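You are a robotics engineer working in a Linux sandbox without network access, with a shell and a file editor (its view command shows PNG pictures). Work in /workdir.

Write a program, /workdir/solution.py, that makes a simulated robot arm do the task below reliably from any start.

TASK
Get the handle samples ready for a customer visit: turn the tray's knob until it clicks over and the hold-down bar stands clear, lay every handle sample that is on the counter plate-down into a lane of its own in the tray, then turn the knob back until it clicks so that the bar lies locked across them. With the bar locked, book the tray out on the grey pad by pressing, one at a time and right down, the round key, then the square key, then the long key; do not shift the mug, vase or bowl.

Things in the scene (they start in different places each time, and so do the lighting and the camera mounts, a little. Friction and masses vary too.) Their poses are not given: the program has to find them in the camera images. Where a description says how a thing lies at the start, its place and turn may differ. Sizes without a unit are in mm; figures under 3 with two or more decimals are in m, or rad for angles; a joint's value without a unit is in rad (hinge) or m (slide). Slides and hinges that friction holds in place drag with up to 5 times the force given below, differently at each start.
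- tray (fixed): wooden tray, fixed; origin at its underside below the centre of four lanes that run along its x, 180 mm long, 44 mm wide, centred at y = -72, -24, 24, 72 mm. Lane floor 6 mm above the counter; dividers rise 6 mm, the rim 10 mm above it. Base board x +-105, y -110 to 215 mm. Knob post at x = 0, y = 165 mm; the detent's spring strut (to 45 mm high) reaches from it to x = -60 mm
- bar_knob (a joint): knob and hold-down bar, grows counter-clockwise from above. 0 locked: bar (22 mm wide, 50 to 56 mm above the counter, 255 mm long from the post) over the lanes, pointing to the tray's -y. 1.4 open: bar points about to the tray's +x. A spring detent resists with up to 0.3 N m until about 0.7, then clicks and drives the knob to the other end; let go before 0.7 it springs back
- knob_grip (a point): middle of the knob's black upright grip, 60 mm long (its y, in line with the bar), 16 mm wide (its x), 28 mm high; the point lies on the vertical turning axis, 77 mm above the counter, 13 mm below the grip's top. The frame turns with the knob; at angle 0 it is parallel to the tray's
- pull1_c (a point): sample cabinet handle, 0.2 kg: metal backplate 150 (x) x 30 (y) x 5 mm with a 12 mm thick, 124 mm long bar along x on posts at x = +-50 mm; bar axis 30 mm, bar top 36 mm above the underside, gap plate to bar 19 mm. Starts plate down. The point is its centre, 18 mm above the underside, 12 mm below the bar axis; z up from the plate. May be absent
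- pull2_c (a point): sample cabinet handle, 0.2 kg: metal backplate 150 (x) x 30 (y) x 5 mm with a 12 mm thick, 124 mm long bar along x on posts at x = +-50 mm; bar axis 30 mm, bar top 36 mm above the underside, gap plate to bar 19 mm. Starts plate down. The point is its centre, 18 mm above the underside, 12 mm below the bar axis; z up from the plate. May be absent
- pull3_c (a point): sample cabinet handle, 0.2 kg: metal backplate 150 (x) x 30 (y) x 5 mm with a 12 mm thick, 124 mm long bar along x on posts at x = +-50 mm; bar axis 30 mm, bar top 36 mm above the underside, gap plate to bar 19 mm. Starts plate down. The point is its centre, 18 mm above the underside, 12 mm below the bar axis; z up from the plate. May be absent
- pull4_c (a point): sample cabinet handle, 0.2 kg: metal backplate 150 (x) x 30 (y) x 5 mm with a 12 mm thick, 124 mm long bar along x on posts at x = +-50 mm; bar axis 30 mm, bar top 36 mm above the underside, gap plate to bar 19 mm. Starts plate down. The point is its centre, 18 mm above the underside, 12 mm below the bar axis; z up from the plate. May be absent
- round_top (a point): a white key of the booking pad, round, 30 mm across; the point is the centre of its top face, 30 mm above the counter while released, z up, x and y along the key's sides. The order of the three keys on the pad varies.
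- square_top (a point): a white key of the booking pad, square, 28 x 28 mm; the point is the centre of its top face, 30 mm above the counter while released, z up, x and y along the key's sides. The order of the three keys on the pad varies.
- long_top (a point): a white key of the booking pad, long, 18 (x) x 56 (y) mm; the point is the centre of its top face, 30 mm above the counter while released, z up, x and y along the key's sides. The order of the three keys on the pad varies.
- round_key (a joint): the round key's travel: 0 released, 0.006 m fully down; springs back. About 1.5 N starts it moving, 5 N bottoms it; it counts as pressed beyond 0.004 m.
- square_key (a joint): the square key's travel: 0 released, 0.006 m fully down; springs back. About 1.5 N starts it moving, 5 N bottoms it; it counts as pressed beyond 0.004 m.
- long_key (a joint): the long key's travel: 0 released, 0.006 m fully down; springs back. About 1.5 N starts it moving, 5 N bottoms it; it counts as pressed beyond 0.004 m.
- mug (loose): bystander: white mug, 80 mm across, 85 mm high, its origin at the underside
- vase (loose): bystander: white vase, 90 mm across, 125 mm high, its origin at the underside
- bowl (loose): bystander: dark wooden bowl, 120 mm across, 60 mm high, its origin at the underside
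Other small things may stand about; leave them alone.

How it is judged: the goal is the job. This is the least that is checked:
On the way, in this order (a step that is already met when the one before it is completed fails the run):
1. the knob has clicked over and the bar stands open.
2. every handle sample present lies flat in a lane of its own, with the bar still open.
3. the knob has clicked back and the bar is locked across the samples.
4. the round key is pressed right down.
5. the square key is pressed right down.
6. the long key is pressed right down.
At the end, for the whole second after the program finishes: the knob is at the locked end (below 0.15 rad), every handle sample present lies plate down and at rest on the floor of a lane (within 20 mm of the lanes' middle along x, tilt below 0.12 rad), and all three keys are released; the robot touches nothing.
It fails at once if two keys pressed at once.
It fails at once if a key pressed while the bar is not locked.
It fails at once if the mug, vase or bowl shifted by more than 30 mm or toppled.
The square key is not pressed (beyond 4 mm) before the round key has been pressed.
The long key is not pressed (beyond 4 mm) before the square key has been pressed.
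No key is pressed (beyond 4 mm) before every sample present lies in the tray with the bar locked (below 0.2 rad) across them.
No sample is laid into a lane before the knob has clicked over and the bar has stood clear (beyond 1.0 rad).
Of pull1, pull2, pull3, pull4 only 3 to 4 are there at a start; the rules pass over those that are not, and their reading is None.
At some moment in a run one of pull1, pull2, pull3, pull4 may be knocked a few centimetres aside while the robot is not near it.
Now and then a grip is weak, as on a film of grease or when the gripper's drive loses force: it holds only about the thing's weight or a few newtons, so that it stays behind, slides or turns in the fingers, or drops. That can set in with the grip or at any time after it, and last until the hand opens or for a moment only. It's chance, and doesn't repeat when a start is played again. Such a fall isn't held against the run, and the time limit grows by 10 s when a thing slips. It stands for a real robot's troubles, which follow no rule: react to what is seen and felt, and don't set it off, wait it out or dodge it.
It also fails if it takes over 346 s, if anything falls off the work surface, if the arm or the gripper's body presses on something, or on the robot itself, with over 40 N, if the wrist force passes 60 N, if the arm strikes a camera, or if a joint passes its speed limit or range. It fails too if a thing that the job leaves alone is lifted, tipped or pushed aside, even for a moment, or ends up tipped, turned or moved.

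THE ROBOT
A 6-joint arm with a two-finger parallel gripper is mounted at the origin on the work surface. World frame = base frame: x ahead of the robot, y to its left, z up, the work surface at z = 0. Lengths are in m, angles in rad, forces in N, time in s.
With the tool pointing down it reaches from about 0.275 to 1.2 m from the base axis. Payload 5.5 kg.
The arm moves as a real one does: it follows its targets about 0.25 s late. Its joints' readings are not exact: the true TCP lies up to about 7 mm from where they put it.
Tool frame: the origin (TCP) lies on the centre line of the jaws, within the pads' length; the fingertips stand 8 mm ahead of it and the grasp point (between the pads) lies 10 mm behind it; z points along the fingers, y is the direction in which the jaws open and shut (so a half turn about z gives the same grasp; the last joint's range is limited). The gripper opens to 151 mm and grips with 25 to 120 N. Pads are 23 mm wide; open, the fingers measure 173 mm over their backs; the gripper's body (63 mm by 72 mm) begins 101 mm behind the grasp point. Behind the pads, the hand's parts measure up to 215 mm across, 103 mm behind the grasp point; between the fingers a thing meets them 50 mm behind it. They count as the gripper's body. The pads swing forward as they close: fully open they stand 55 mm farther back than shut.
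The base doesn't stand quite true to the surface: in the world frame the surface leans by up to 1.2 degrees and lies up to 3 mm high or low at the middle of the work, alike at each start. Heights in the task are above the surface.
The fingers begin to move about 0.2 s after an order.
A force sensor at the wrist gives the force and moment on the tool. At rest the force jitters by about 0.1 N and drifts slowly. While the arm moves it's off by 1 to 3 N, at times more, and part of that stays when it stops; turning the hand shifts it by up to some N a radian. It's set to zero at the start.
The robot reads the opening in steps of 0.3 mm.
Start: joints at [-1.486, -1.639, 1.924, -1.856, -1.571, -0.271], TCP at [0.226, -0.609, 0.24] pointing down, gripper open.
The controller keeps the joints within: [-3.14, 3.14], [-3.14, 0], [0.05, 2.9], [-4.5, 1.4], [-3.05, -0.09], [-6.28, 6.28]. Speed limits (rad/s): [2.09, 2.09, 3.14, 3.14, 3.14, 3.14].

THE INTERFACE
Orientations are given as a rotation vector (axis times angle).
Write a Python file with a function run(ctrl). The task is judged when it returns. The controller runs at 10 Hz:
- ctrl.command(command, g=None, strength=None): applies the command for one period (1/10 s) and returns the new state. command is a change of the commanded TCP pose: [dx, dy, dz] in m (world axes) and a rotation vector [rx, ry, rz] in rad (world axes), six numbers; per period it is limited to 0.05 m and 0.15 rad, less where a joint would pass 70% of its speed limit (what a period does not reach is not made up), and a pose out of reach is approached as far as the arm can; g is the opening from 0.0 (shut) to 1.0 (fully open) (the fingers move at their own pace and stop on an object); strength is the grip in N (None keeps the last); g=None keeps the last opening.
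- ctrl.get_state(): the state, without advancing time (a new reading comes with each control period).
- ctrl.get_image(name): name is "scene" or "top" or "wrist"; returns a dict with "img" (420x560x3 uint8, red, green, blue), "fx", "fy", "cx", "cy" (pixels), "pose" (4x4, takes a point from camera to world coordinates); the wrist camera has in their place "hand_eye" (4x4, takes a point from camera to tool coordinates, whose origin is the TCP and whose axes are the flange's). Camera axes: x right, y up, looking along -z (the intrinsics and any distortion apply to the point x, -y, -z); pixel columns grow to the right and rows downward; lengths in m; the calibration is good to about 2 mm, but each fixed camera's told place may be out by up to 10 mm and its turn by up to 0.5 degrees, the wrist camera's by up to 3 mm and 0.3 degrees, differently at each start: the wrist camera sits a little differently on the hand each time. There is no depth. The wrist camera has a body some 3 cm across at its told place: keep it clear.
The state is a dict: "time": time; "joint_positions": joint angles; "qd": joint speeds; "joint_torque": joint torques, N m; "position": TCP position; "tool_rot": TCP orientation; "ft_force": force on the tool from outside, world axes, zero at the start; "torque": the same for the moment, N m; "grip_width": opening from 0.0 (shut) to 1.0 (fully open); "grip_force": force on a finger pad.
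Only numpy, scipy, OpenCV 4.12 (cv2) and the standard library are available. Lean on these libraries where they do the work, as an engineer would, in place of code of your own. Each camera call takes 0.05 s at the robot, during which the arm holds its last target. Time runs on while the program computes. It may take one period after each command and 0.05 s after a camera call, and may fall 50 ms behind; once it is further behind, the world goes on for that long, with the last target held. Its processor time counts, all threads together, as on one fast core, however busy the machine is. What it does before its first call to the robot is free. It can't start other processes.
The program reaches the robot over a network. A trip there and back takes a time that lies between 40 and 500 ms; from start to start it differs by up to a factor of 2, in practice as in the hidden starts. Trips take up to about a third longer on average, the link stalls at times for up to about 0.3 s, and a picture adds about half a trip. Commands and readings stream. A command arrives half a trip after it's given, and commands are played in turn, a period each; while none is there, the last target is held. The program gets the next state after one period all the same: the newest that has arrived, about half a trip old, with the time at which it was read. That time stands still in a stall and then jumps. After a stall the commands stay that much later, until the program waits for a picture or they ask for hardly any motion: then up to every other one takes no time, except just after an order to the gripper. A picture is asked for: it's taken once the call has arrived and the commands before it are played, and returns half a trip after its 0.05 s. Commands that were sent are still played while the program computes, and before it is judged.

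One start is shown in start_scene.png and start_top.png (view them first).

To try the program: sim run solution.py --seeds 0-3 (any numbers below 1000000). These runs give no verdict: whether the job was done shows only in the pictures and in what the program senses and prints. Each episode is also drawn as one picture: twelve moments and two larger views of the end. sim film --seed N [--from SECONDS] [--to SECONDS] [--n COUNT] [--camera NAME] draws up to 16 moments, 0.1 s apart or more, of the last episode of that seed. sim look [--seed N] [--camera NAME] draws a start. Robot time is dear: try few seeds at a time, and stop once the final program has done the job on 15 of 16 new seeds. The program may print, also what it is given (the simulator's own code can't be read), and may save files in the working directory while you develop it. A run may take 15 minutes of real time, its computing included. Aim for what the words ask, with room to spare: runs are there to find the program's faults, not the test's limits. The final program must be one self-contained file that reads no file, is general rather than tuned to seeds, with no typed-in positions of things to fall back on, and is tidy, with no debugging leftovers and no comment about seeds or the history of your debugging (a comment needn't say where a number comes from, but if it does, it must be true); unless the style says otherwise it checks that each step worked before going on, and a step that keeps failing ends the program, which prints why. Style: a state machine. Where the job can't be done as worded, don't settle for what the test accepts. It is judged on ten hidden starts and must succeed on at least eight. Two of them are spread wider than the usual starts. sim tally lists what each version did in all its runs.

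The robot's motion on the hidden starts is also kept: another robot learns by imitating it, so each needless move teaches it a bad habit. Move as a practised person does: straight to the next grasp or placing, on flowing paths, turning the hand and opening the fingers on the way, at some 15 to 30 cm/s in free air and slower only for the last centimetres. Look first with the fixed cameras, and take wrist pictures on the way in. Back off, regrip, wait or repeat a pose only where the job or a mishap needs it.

View /workdir/start_scene.png

View /workdir/start_top.png

```bash
cd /workdir; ls -la; sim --help; sim run --help; sim look --help; sim film --help; nproc; python3 -V
```

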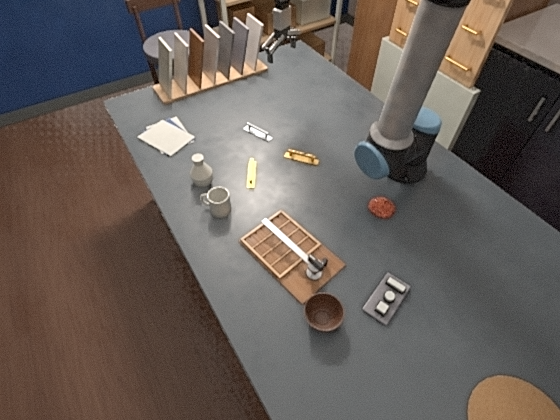

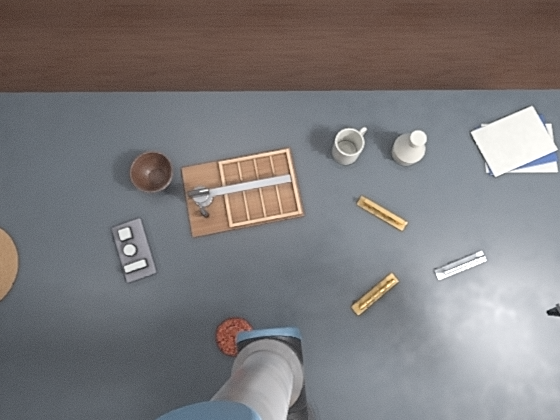

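```text
total 700
drwxr-xr-x  3 agent agent   4096 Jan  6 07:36 .
drwxr-xr-x 23 root  root    4096 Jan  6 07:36 ..
drwxr-xr-x  2 agent agent   4096 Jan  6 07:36 pics
-rw-r--r--  1 agent agent 374461 Jan  1  1970 start_scene.png
-rw-r--r--  1 agent agent 324447 Jan  1  1970 start_top.png
usage: sim [-h] {run,look,film,tally} ...

positional arguments:
  {run,look,film,tally}

options:
  -h, --help            show this help message and exit
usage: sim run [-h] [--seeds SEEDS] [--film] program

positional arguments:
  program

options:
  -h, --help     show this help message and exit
  --seeds SEEDS
  --film
usage: sim look [-h] [--seed SEED] [--camera CAMERA]

options:
  -h, --help       show this help message and exit
  --seed SEED
  --camera CAMERA
usage: sim film [-h] [--seed SEED] [--from START] [--to STOP] [--n N]
                [--camera CAMERA]

options:
  -h, --help       show this help message and exit
  --seed SEED
  --from START
  --to STOP
  --n N
  --camera CAMERA
4
Python 3.13.15
```

```bash
cd /workdir; mkdir -p data; for s in 0 1 2 3 4 5 6 7; do sim look --seed $s --camera top; done; ls -la pics; sim look --seed 0 --camera wrist; sim tally
```

```text
picture: /workdir/pics/look_1.png
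picture: /workdir/pics/look_2.png
picture: /workdir/pics/look_3.png
picture: /workdir/pics/look_4.png
picture: /workdir/pics/look_5.png
picture: /workdir/pics/look_6.png
picture: /workdir/pics/look_7.png
picture: /workdir/pics/look_8.png
total 2572
drwxr-xr-x 2 agent agent   4096 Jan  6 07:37 .
drwxr-xr-x 4 agent agent   4096 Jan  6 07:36 ..
-rw-r--r-- 1 agent agent 334639 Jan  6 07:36 look_1.png
-rw-r--r-- 1 agent agent 314172 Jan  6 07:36 look_2.png
-rw-r--r-- 1 agent agent 329248 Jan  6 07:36 look_3.png
-rw-r--r-- 1 agent agent 323190 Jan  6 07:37 look_4.png
-rw-r--r-- 1 agent agent 331217 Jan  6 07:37 look_5.png
-rw-r--r-- 1 agent agent 329014 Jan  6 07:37 look_6.png
-rw-r--r-- 1 agent agent 320036 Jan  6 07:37 look_7.png
-rw-r--r-- 1 agent agent 329064 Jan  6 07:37 look_8.png
picture: /workdir/pics/look_9.png
no runs yet
```

```bash
cd /workdir; for s in 8 9 10 11 12 13 14 15; do sim look --seed $s --camera top; done; python3 -c "
import cv2,numpy as np
for nm,ids in (('a',range(1,9)),('b',range(10,18))):
    I=[cv2.imread(f'pics/look_{i}.png') for i in ids]
    cv2.imwrite(f'data/m{nm}.png',np.vstack([np.hstack(I[:3]),np.hstack(I[3:6]),np.hstack(I[6:]+[cv2.imread('pics/look_9.png')])]))
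"
```

View /workdir/data/ma.png

View /workdir/data/mb.png

```text
picture: /workdir/pics/look_10.png
picture: /workdir/pics/look_11.png
picture: /workdir/pics/look_12.png
picture: /workdir/pics/look_13.png
picture: /workdir/pics/look_14.png
picture: /workdir/pics/look_15.png
picture: /workdir/pics/look_16.png
picture: /workdir/pics/look_17.png
```

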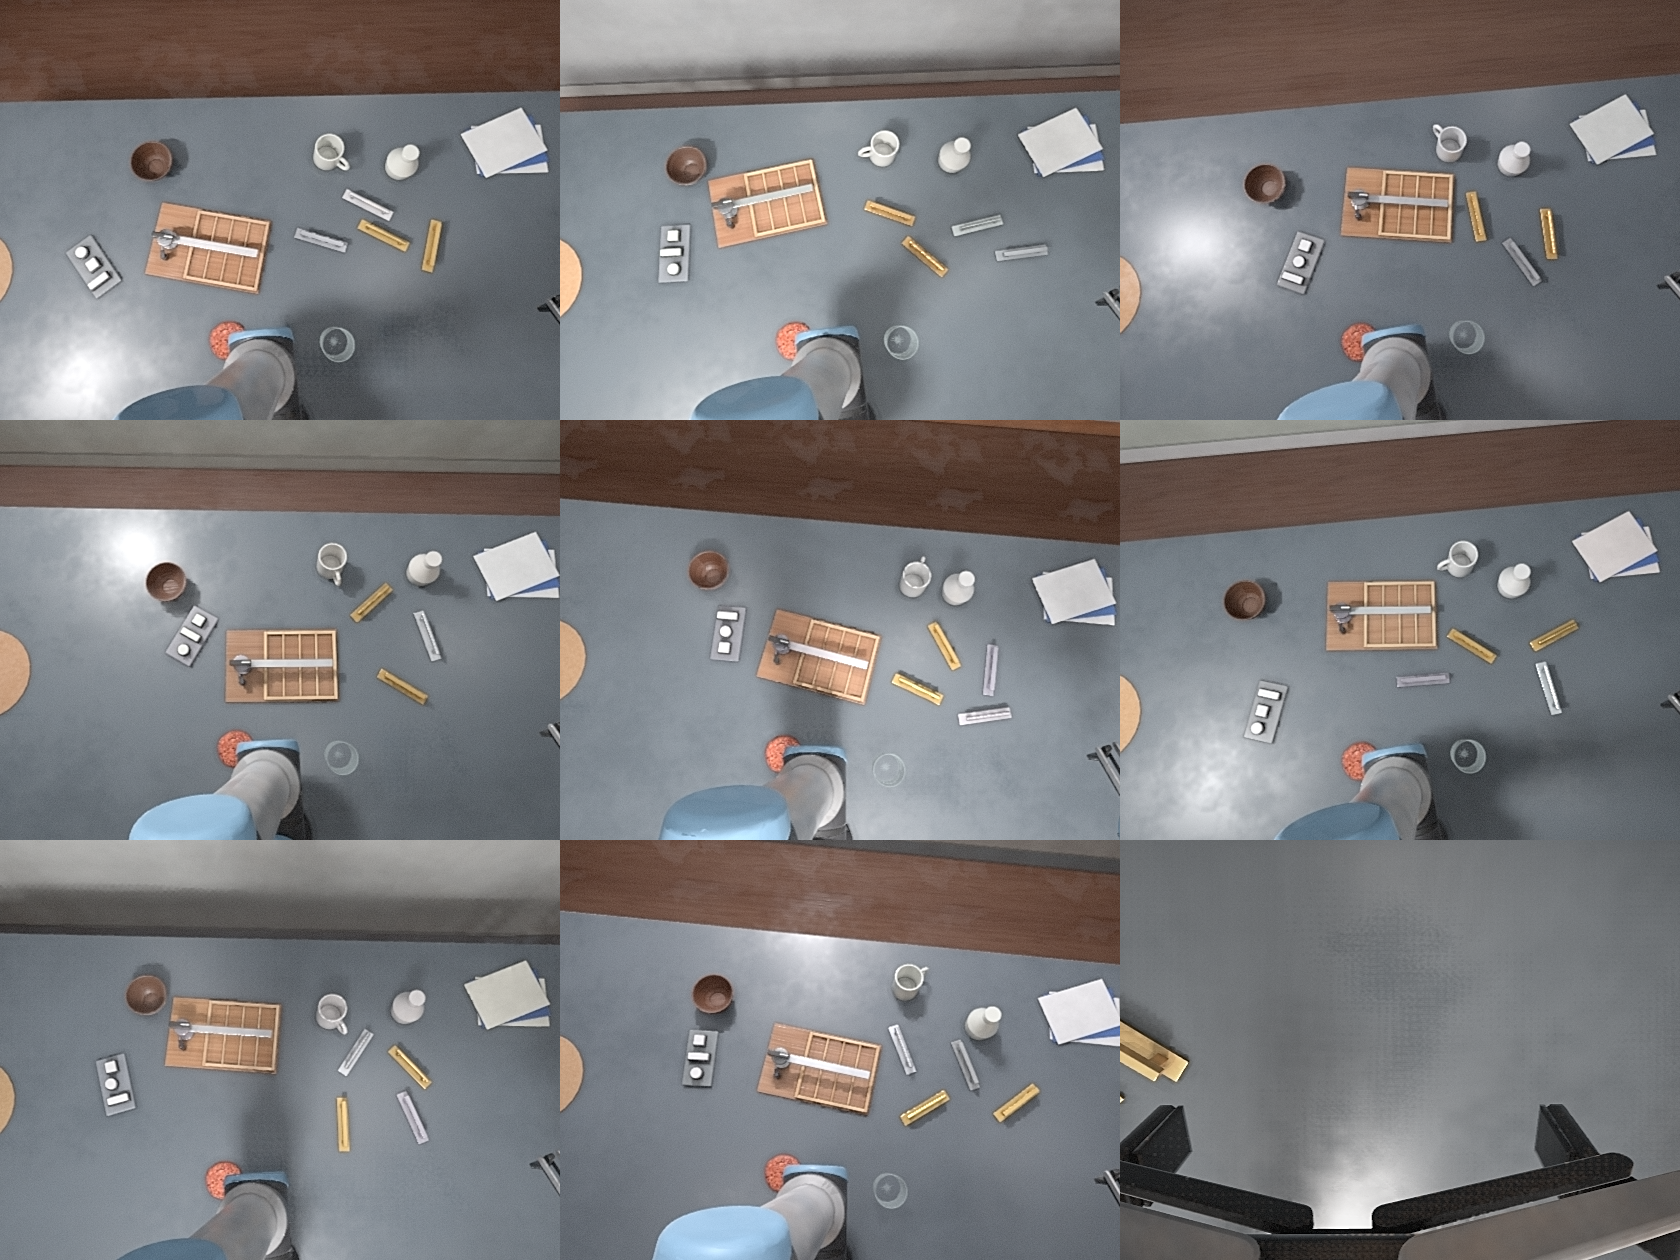

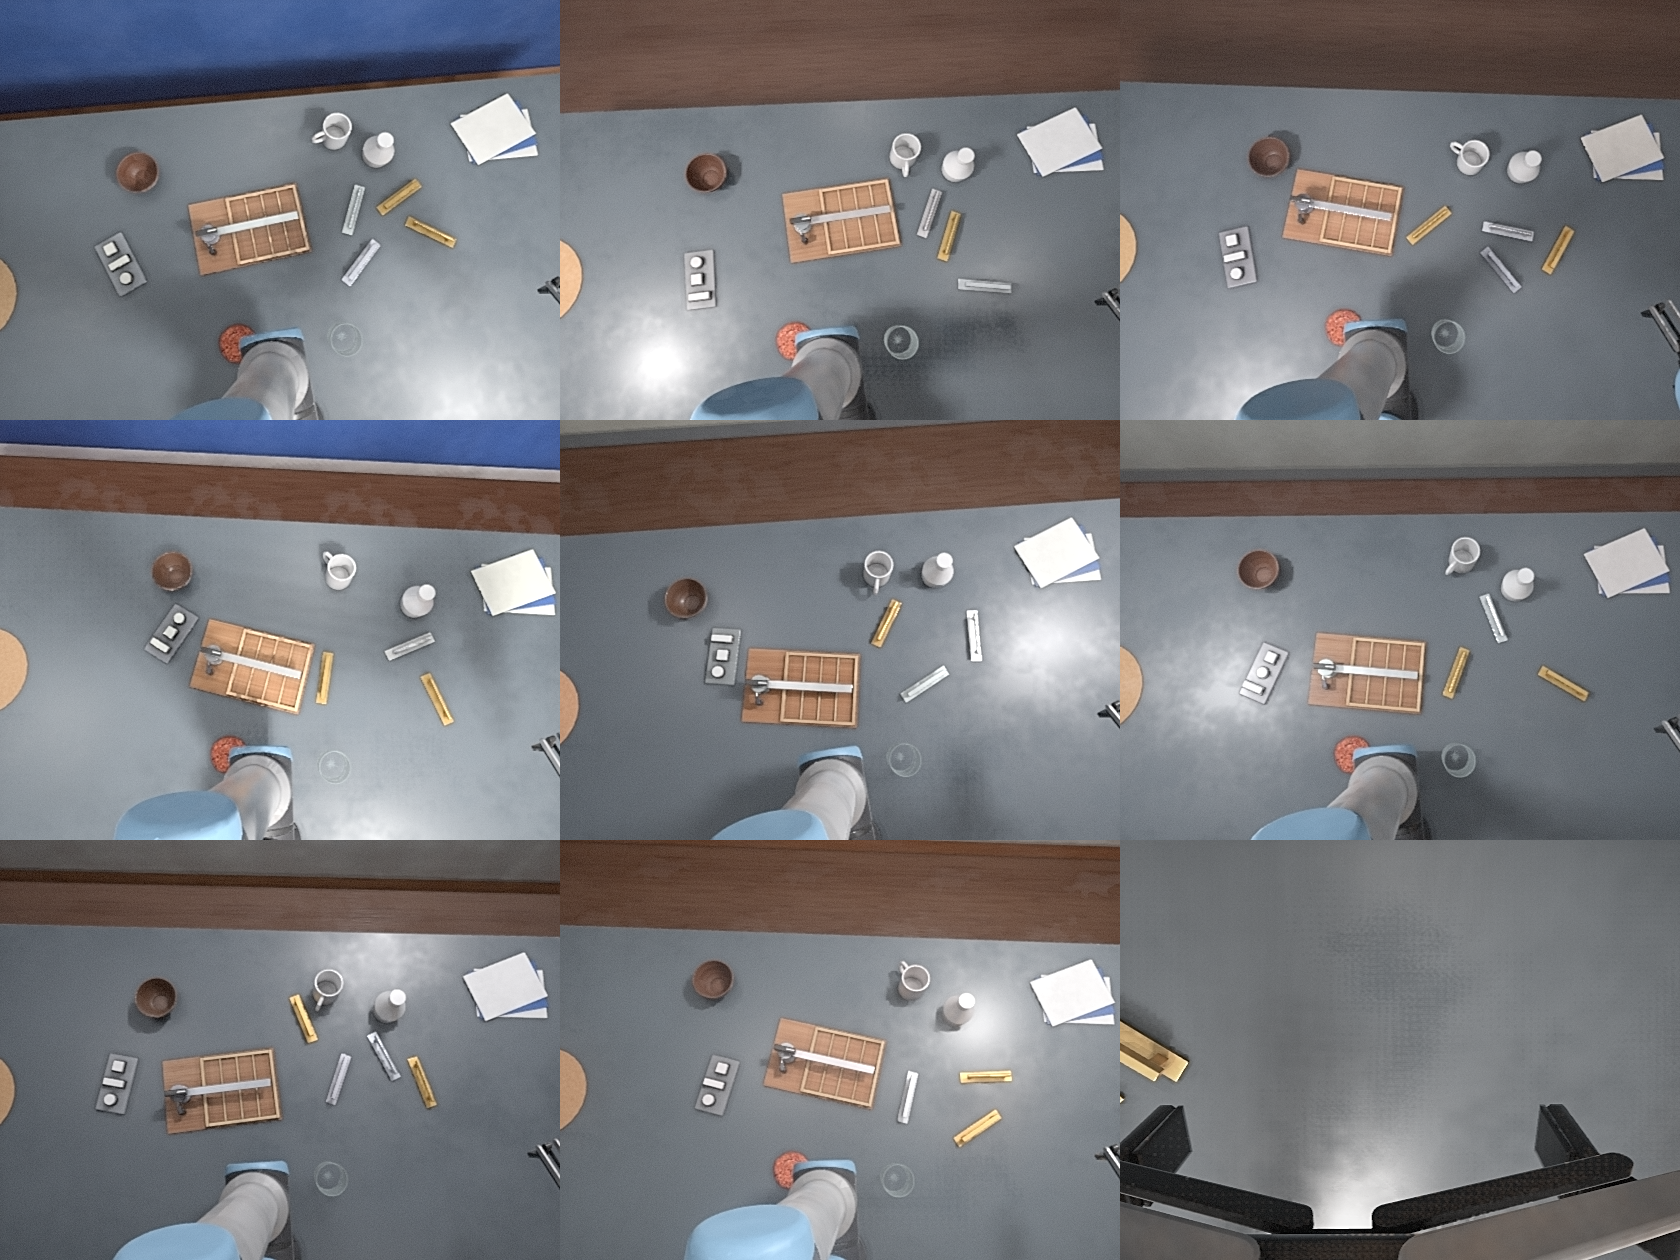

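```bash
cd /workdir; cat > probe0.py <<'E'
import pickle,time,glob,numpy as np
def run(ctrl):
    d={n:ctrl.get_image(n) for n in ("top","scene","wrist")}
    d['state']=ctrl.get_state()
    n=len(glob.glob('/workdir/data/s_*.pkl'))
    pickle.dump(d,open(f'/workdir/data/s_{time.time():.3f}.pkl','wb'))
    np.set_printoptions(precision=4,suppress=True)
    for k in ("top","scene","wrist"): print(k,{a:b for a,b in d[k].items() if a!='img'})
    print(d['state'])
E
sim run probe0.py --seeds 0-1; ls data pics; sim tally
```

```text
seed 0: ran (2.53 s)
  peaks (forces smoothed over 0.04 s; joint_speed as a share of its limit): {'wrist_N': 0.04, 'joint_speed': 0.0}
  printed:
    top {'fx': 417.36090410614037, 'fy': 417.36090410614037, 'cx': 282.8669654022134, 'cy': 209.31235716636678, 'pose': array([[-0.0275,  0.9764, -0.2143,  0.3334],
           [-0.9996, -0.0294, -0.0055, -0.043 ],
           [-0.0117,  0.214 ,  0.9768,  1.1931],
           [ 0.    ,  0.    ,  0.    ,  1.    ]])}
    scene {'fx': 357.79196540460885, 'fy': 357.79196540460885, 'cx': 282.74935025050195, 'cy': 207.99477260833336, 'pose': array([[-0.837 , -0.4293,  0.3393,  0.9924],
           [ 0.5469, -0.6767,  0.493 ,  0.6148],
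           [ 0.018 ,  0.5982,  0.8011,  1.0978],
           [ 0.    ,  0.    ,  0.    ,  1.    ]])}
    wrist {'fx': 443.52662798150544, 'fy': 443.52662798150544, 'cx': 280.9639221383038, 'cy': 210.5073283529577, 'hand_eye': array([[ 0.0001,  0.932 ,  0.3625,  0.0994],
           [ 1.    , -0.    , -0.0002,  0.0174],
           [-0.0001,  0.3625, -0.932 , -0.2161],
           [ 0.    ,  0.    ,  0.    ,  1.    ]])}
    {'time': 1.125, 'joint_positions': array([-1.486 , -1.6387,  1.9242, -1.8563, -1.5708, -0.271 ]), 'qd': array([-0.0003, -0.    , -0.0005, -0.0003, -0.0005,  0.0002]), 'joint_torque': array([ -0.2172, -39.9767, -47.1893,  -4.5417,   0.0097,   0.0086]), 'position': array([ 0.2264, -0.6093,  0.24  ]), 'tool_rot': array([ 2.5795, -1.7933, -0.    ]), 'ft_force': array([-0.0525, -0.0618,  0.0007]), 'torque': array([-0.0038, -0.0009,  0.0042]), 'grip_force': 0.0, 'grip_width': 0.9990716180371354}
seed 1: ran (2.12 s)
  peaks (forces smoothed over 0.04 s; joint_speed as a share of its limit): {'wrist_N': 0.04, 'joint_speed': 0.0}
  printed:
    top {'fx': 417.36090410614037, 'fy': 417.36090410614037, 'cx': 282.8669654022134, 'cy': 209.31235716636678, 'pose': array([[-0.039 ,  0.9742, -0.2222,  0.311 ],
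           [-0.999 , -0.0428, -0.0123, -0.0311],
           [-0.0215,  0.2215,  0.9749,  1.2112],
           [ 0.    ,  0.    ,  0.    ,  1.    ]])}
    scene {'fx': 357.79196540460885, 'fy': 357.79196540460885, 'cx': 282.74935025050195, 'cy': 207.99477260833336, 'pose': array([[-0.8247, -0.4472,  0.3461,  0.9968],
           [ 0.5654, -0.666 ,  0.4867,  0.595 ],
           [ 0.0128,  0.5971,  0.8021,  1.0554],
           [ 0.    ,  0.    ,  0.    ,  1.    ]])}
    wrist {'fx': 443.52662798150544, 'fy': 443.52662798150544, 'cx': 280.9639221383038, 'cy': 210.5073283529577, 'hand_eye': array([[ 0.0001,  0.932 ,  0.3625,  0.0994],
           [ 1.    , -0.    , -0.0002,  0.0174],
           [-0.0001,  0.3625, -0.932 , -0.2161],
           [ 0.    ,  0.    ,  0.    ,  1.    ]])}
    {'time': 0.7333, 'joint_positions': array([-1.486 , -1.6387,  1.9242, -1.8563, -1.5708, -0.271 ]), 'qd': array([-0.0007, -0.0004, -0.0001, -0.0002, -0.0006,  0.    ]), 'joint_torque': array([ -0.22  , -39.9344, -47.1839,  -4.5504,  -0.0082,  -0.004 ]), 'position': array([ 0.2264, -0.6093,  0.24  ]), 'tool_rot': array([ 2.5794, -1.7933,  0.    ]), 'ft_force': array([-0.0145,  0.0398,  0.0227]), 'torque': array([0.0012, 0.0006, 0.0049]), 'grip_force': 0.0, 'grip_width': 0.9990716180371354}
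2 run
data:
ma.png
mb.png
s_1799221068.389.pkl
s_1799221068.845.pkl

pics:
look_1.png
look_10.png
look_11.png
look_12.png
look_13.png
look_14.png
look_15.png
look_16.png
look_17.png
look_2.png
look_3.png
look_4.png
look_5.png
look_6.png
look_7.png
look_8.png
look_9.png
version 1, probe0.py: 2 runs, on seeds 0-1; peak wrist force 0 N, highest fall 0 mm, largest shift of a thing to be left alone 0 mm
The program as it stands hasn't run.
```

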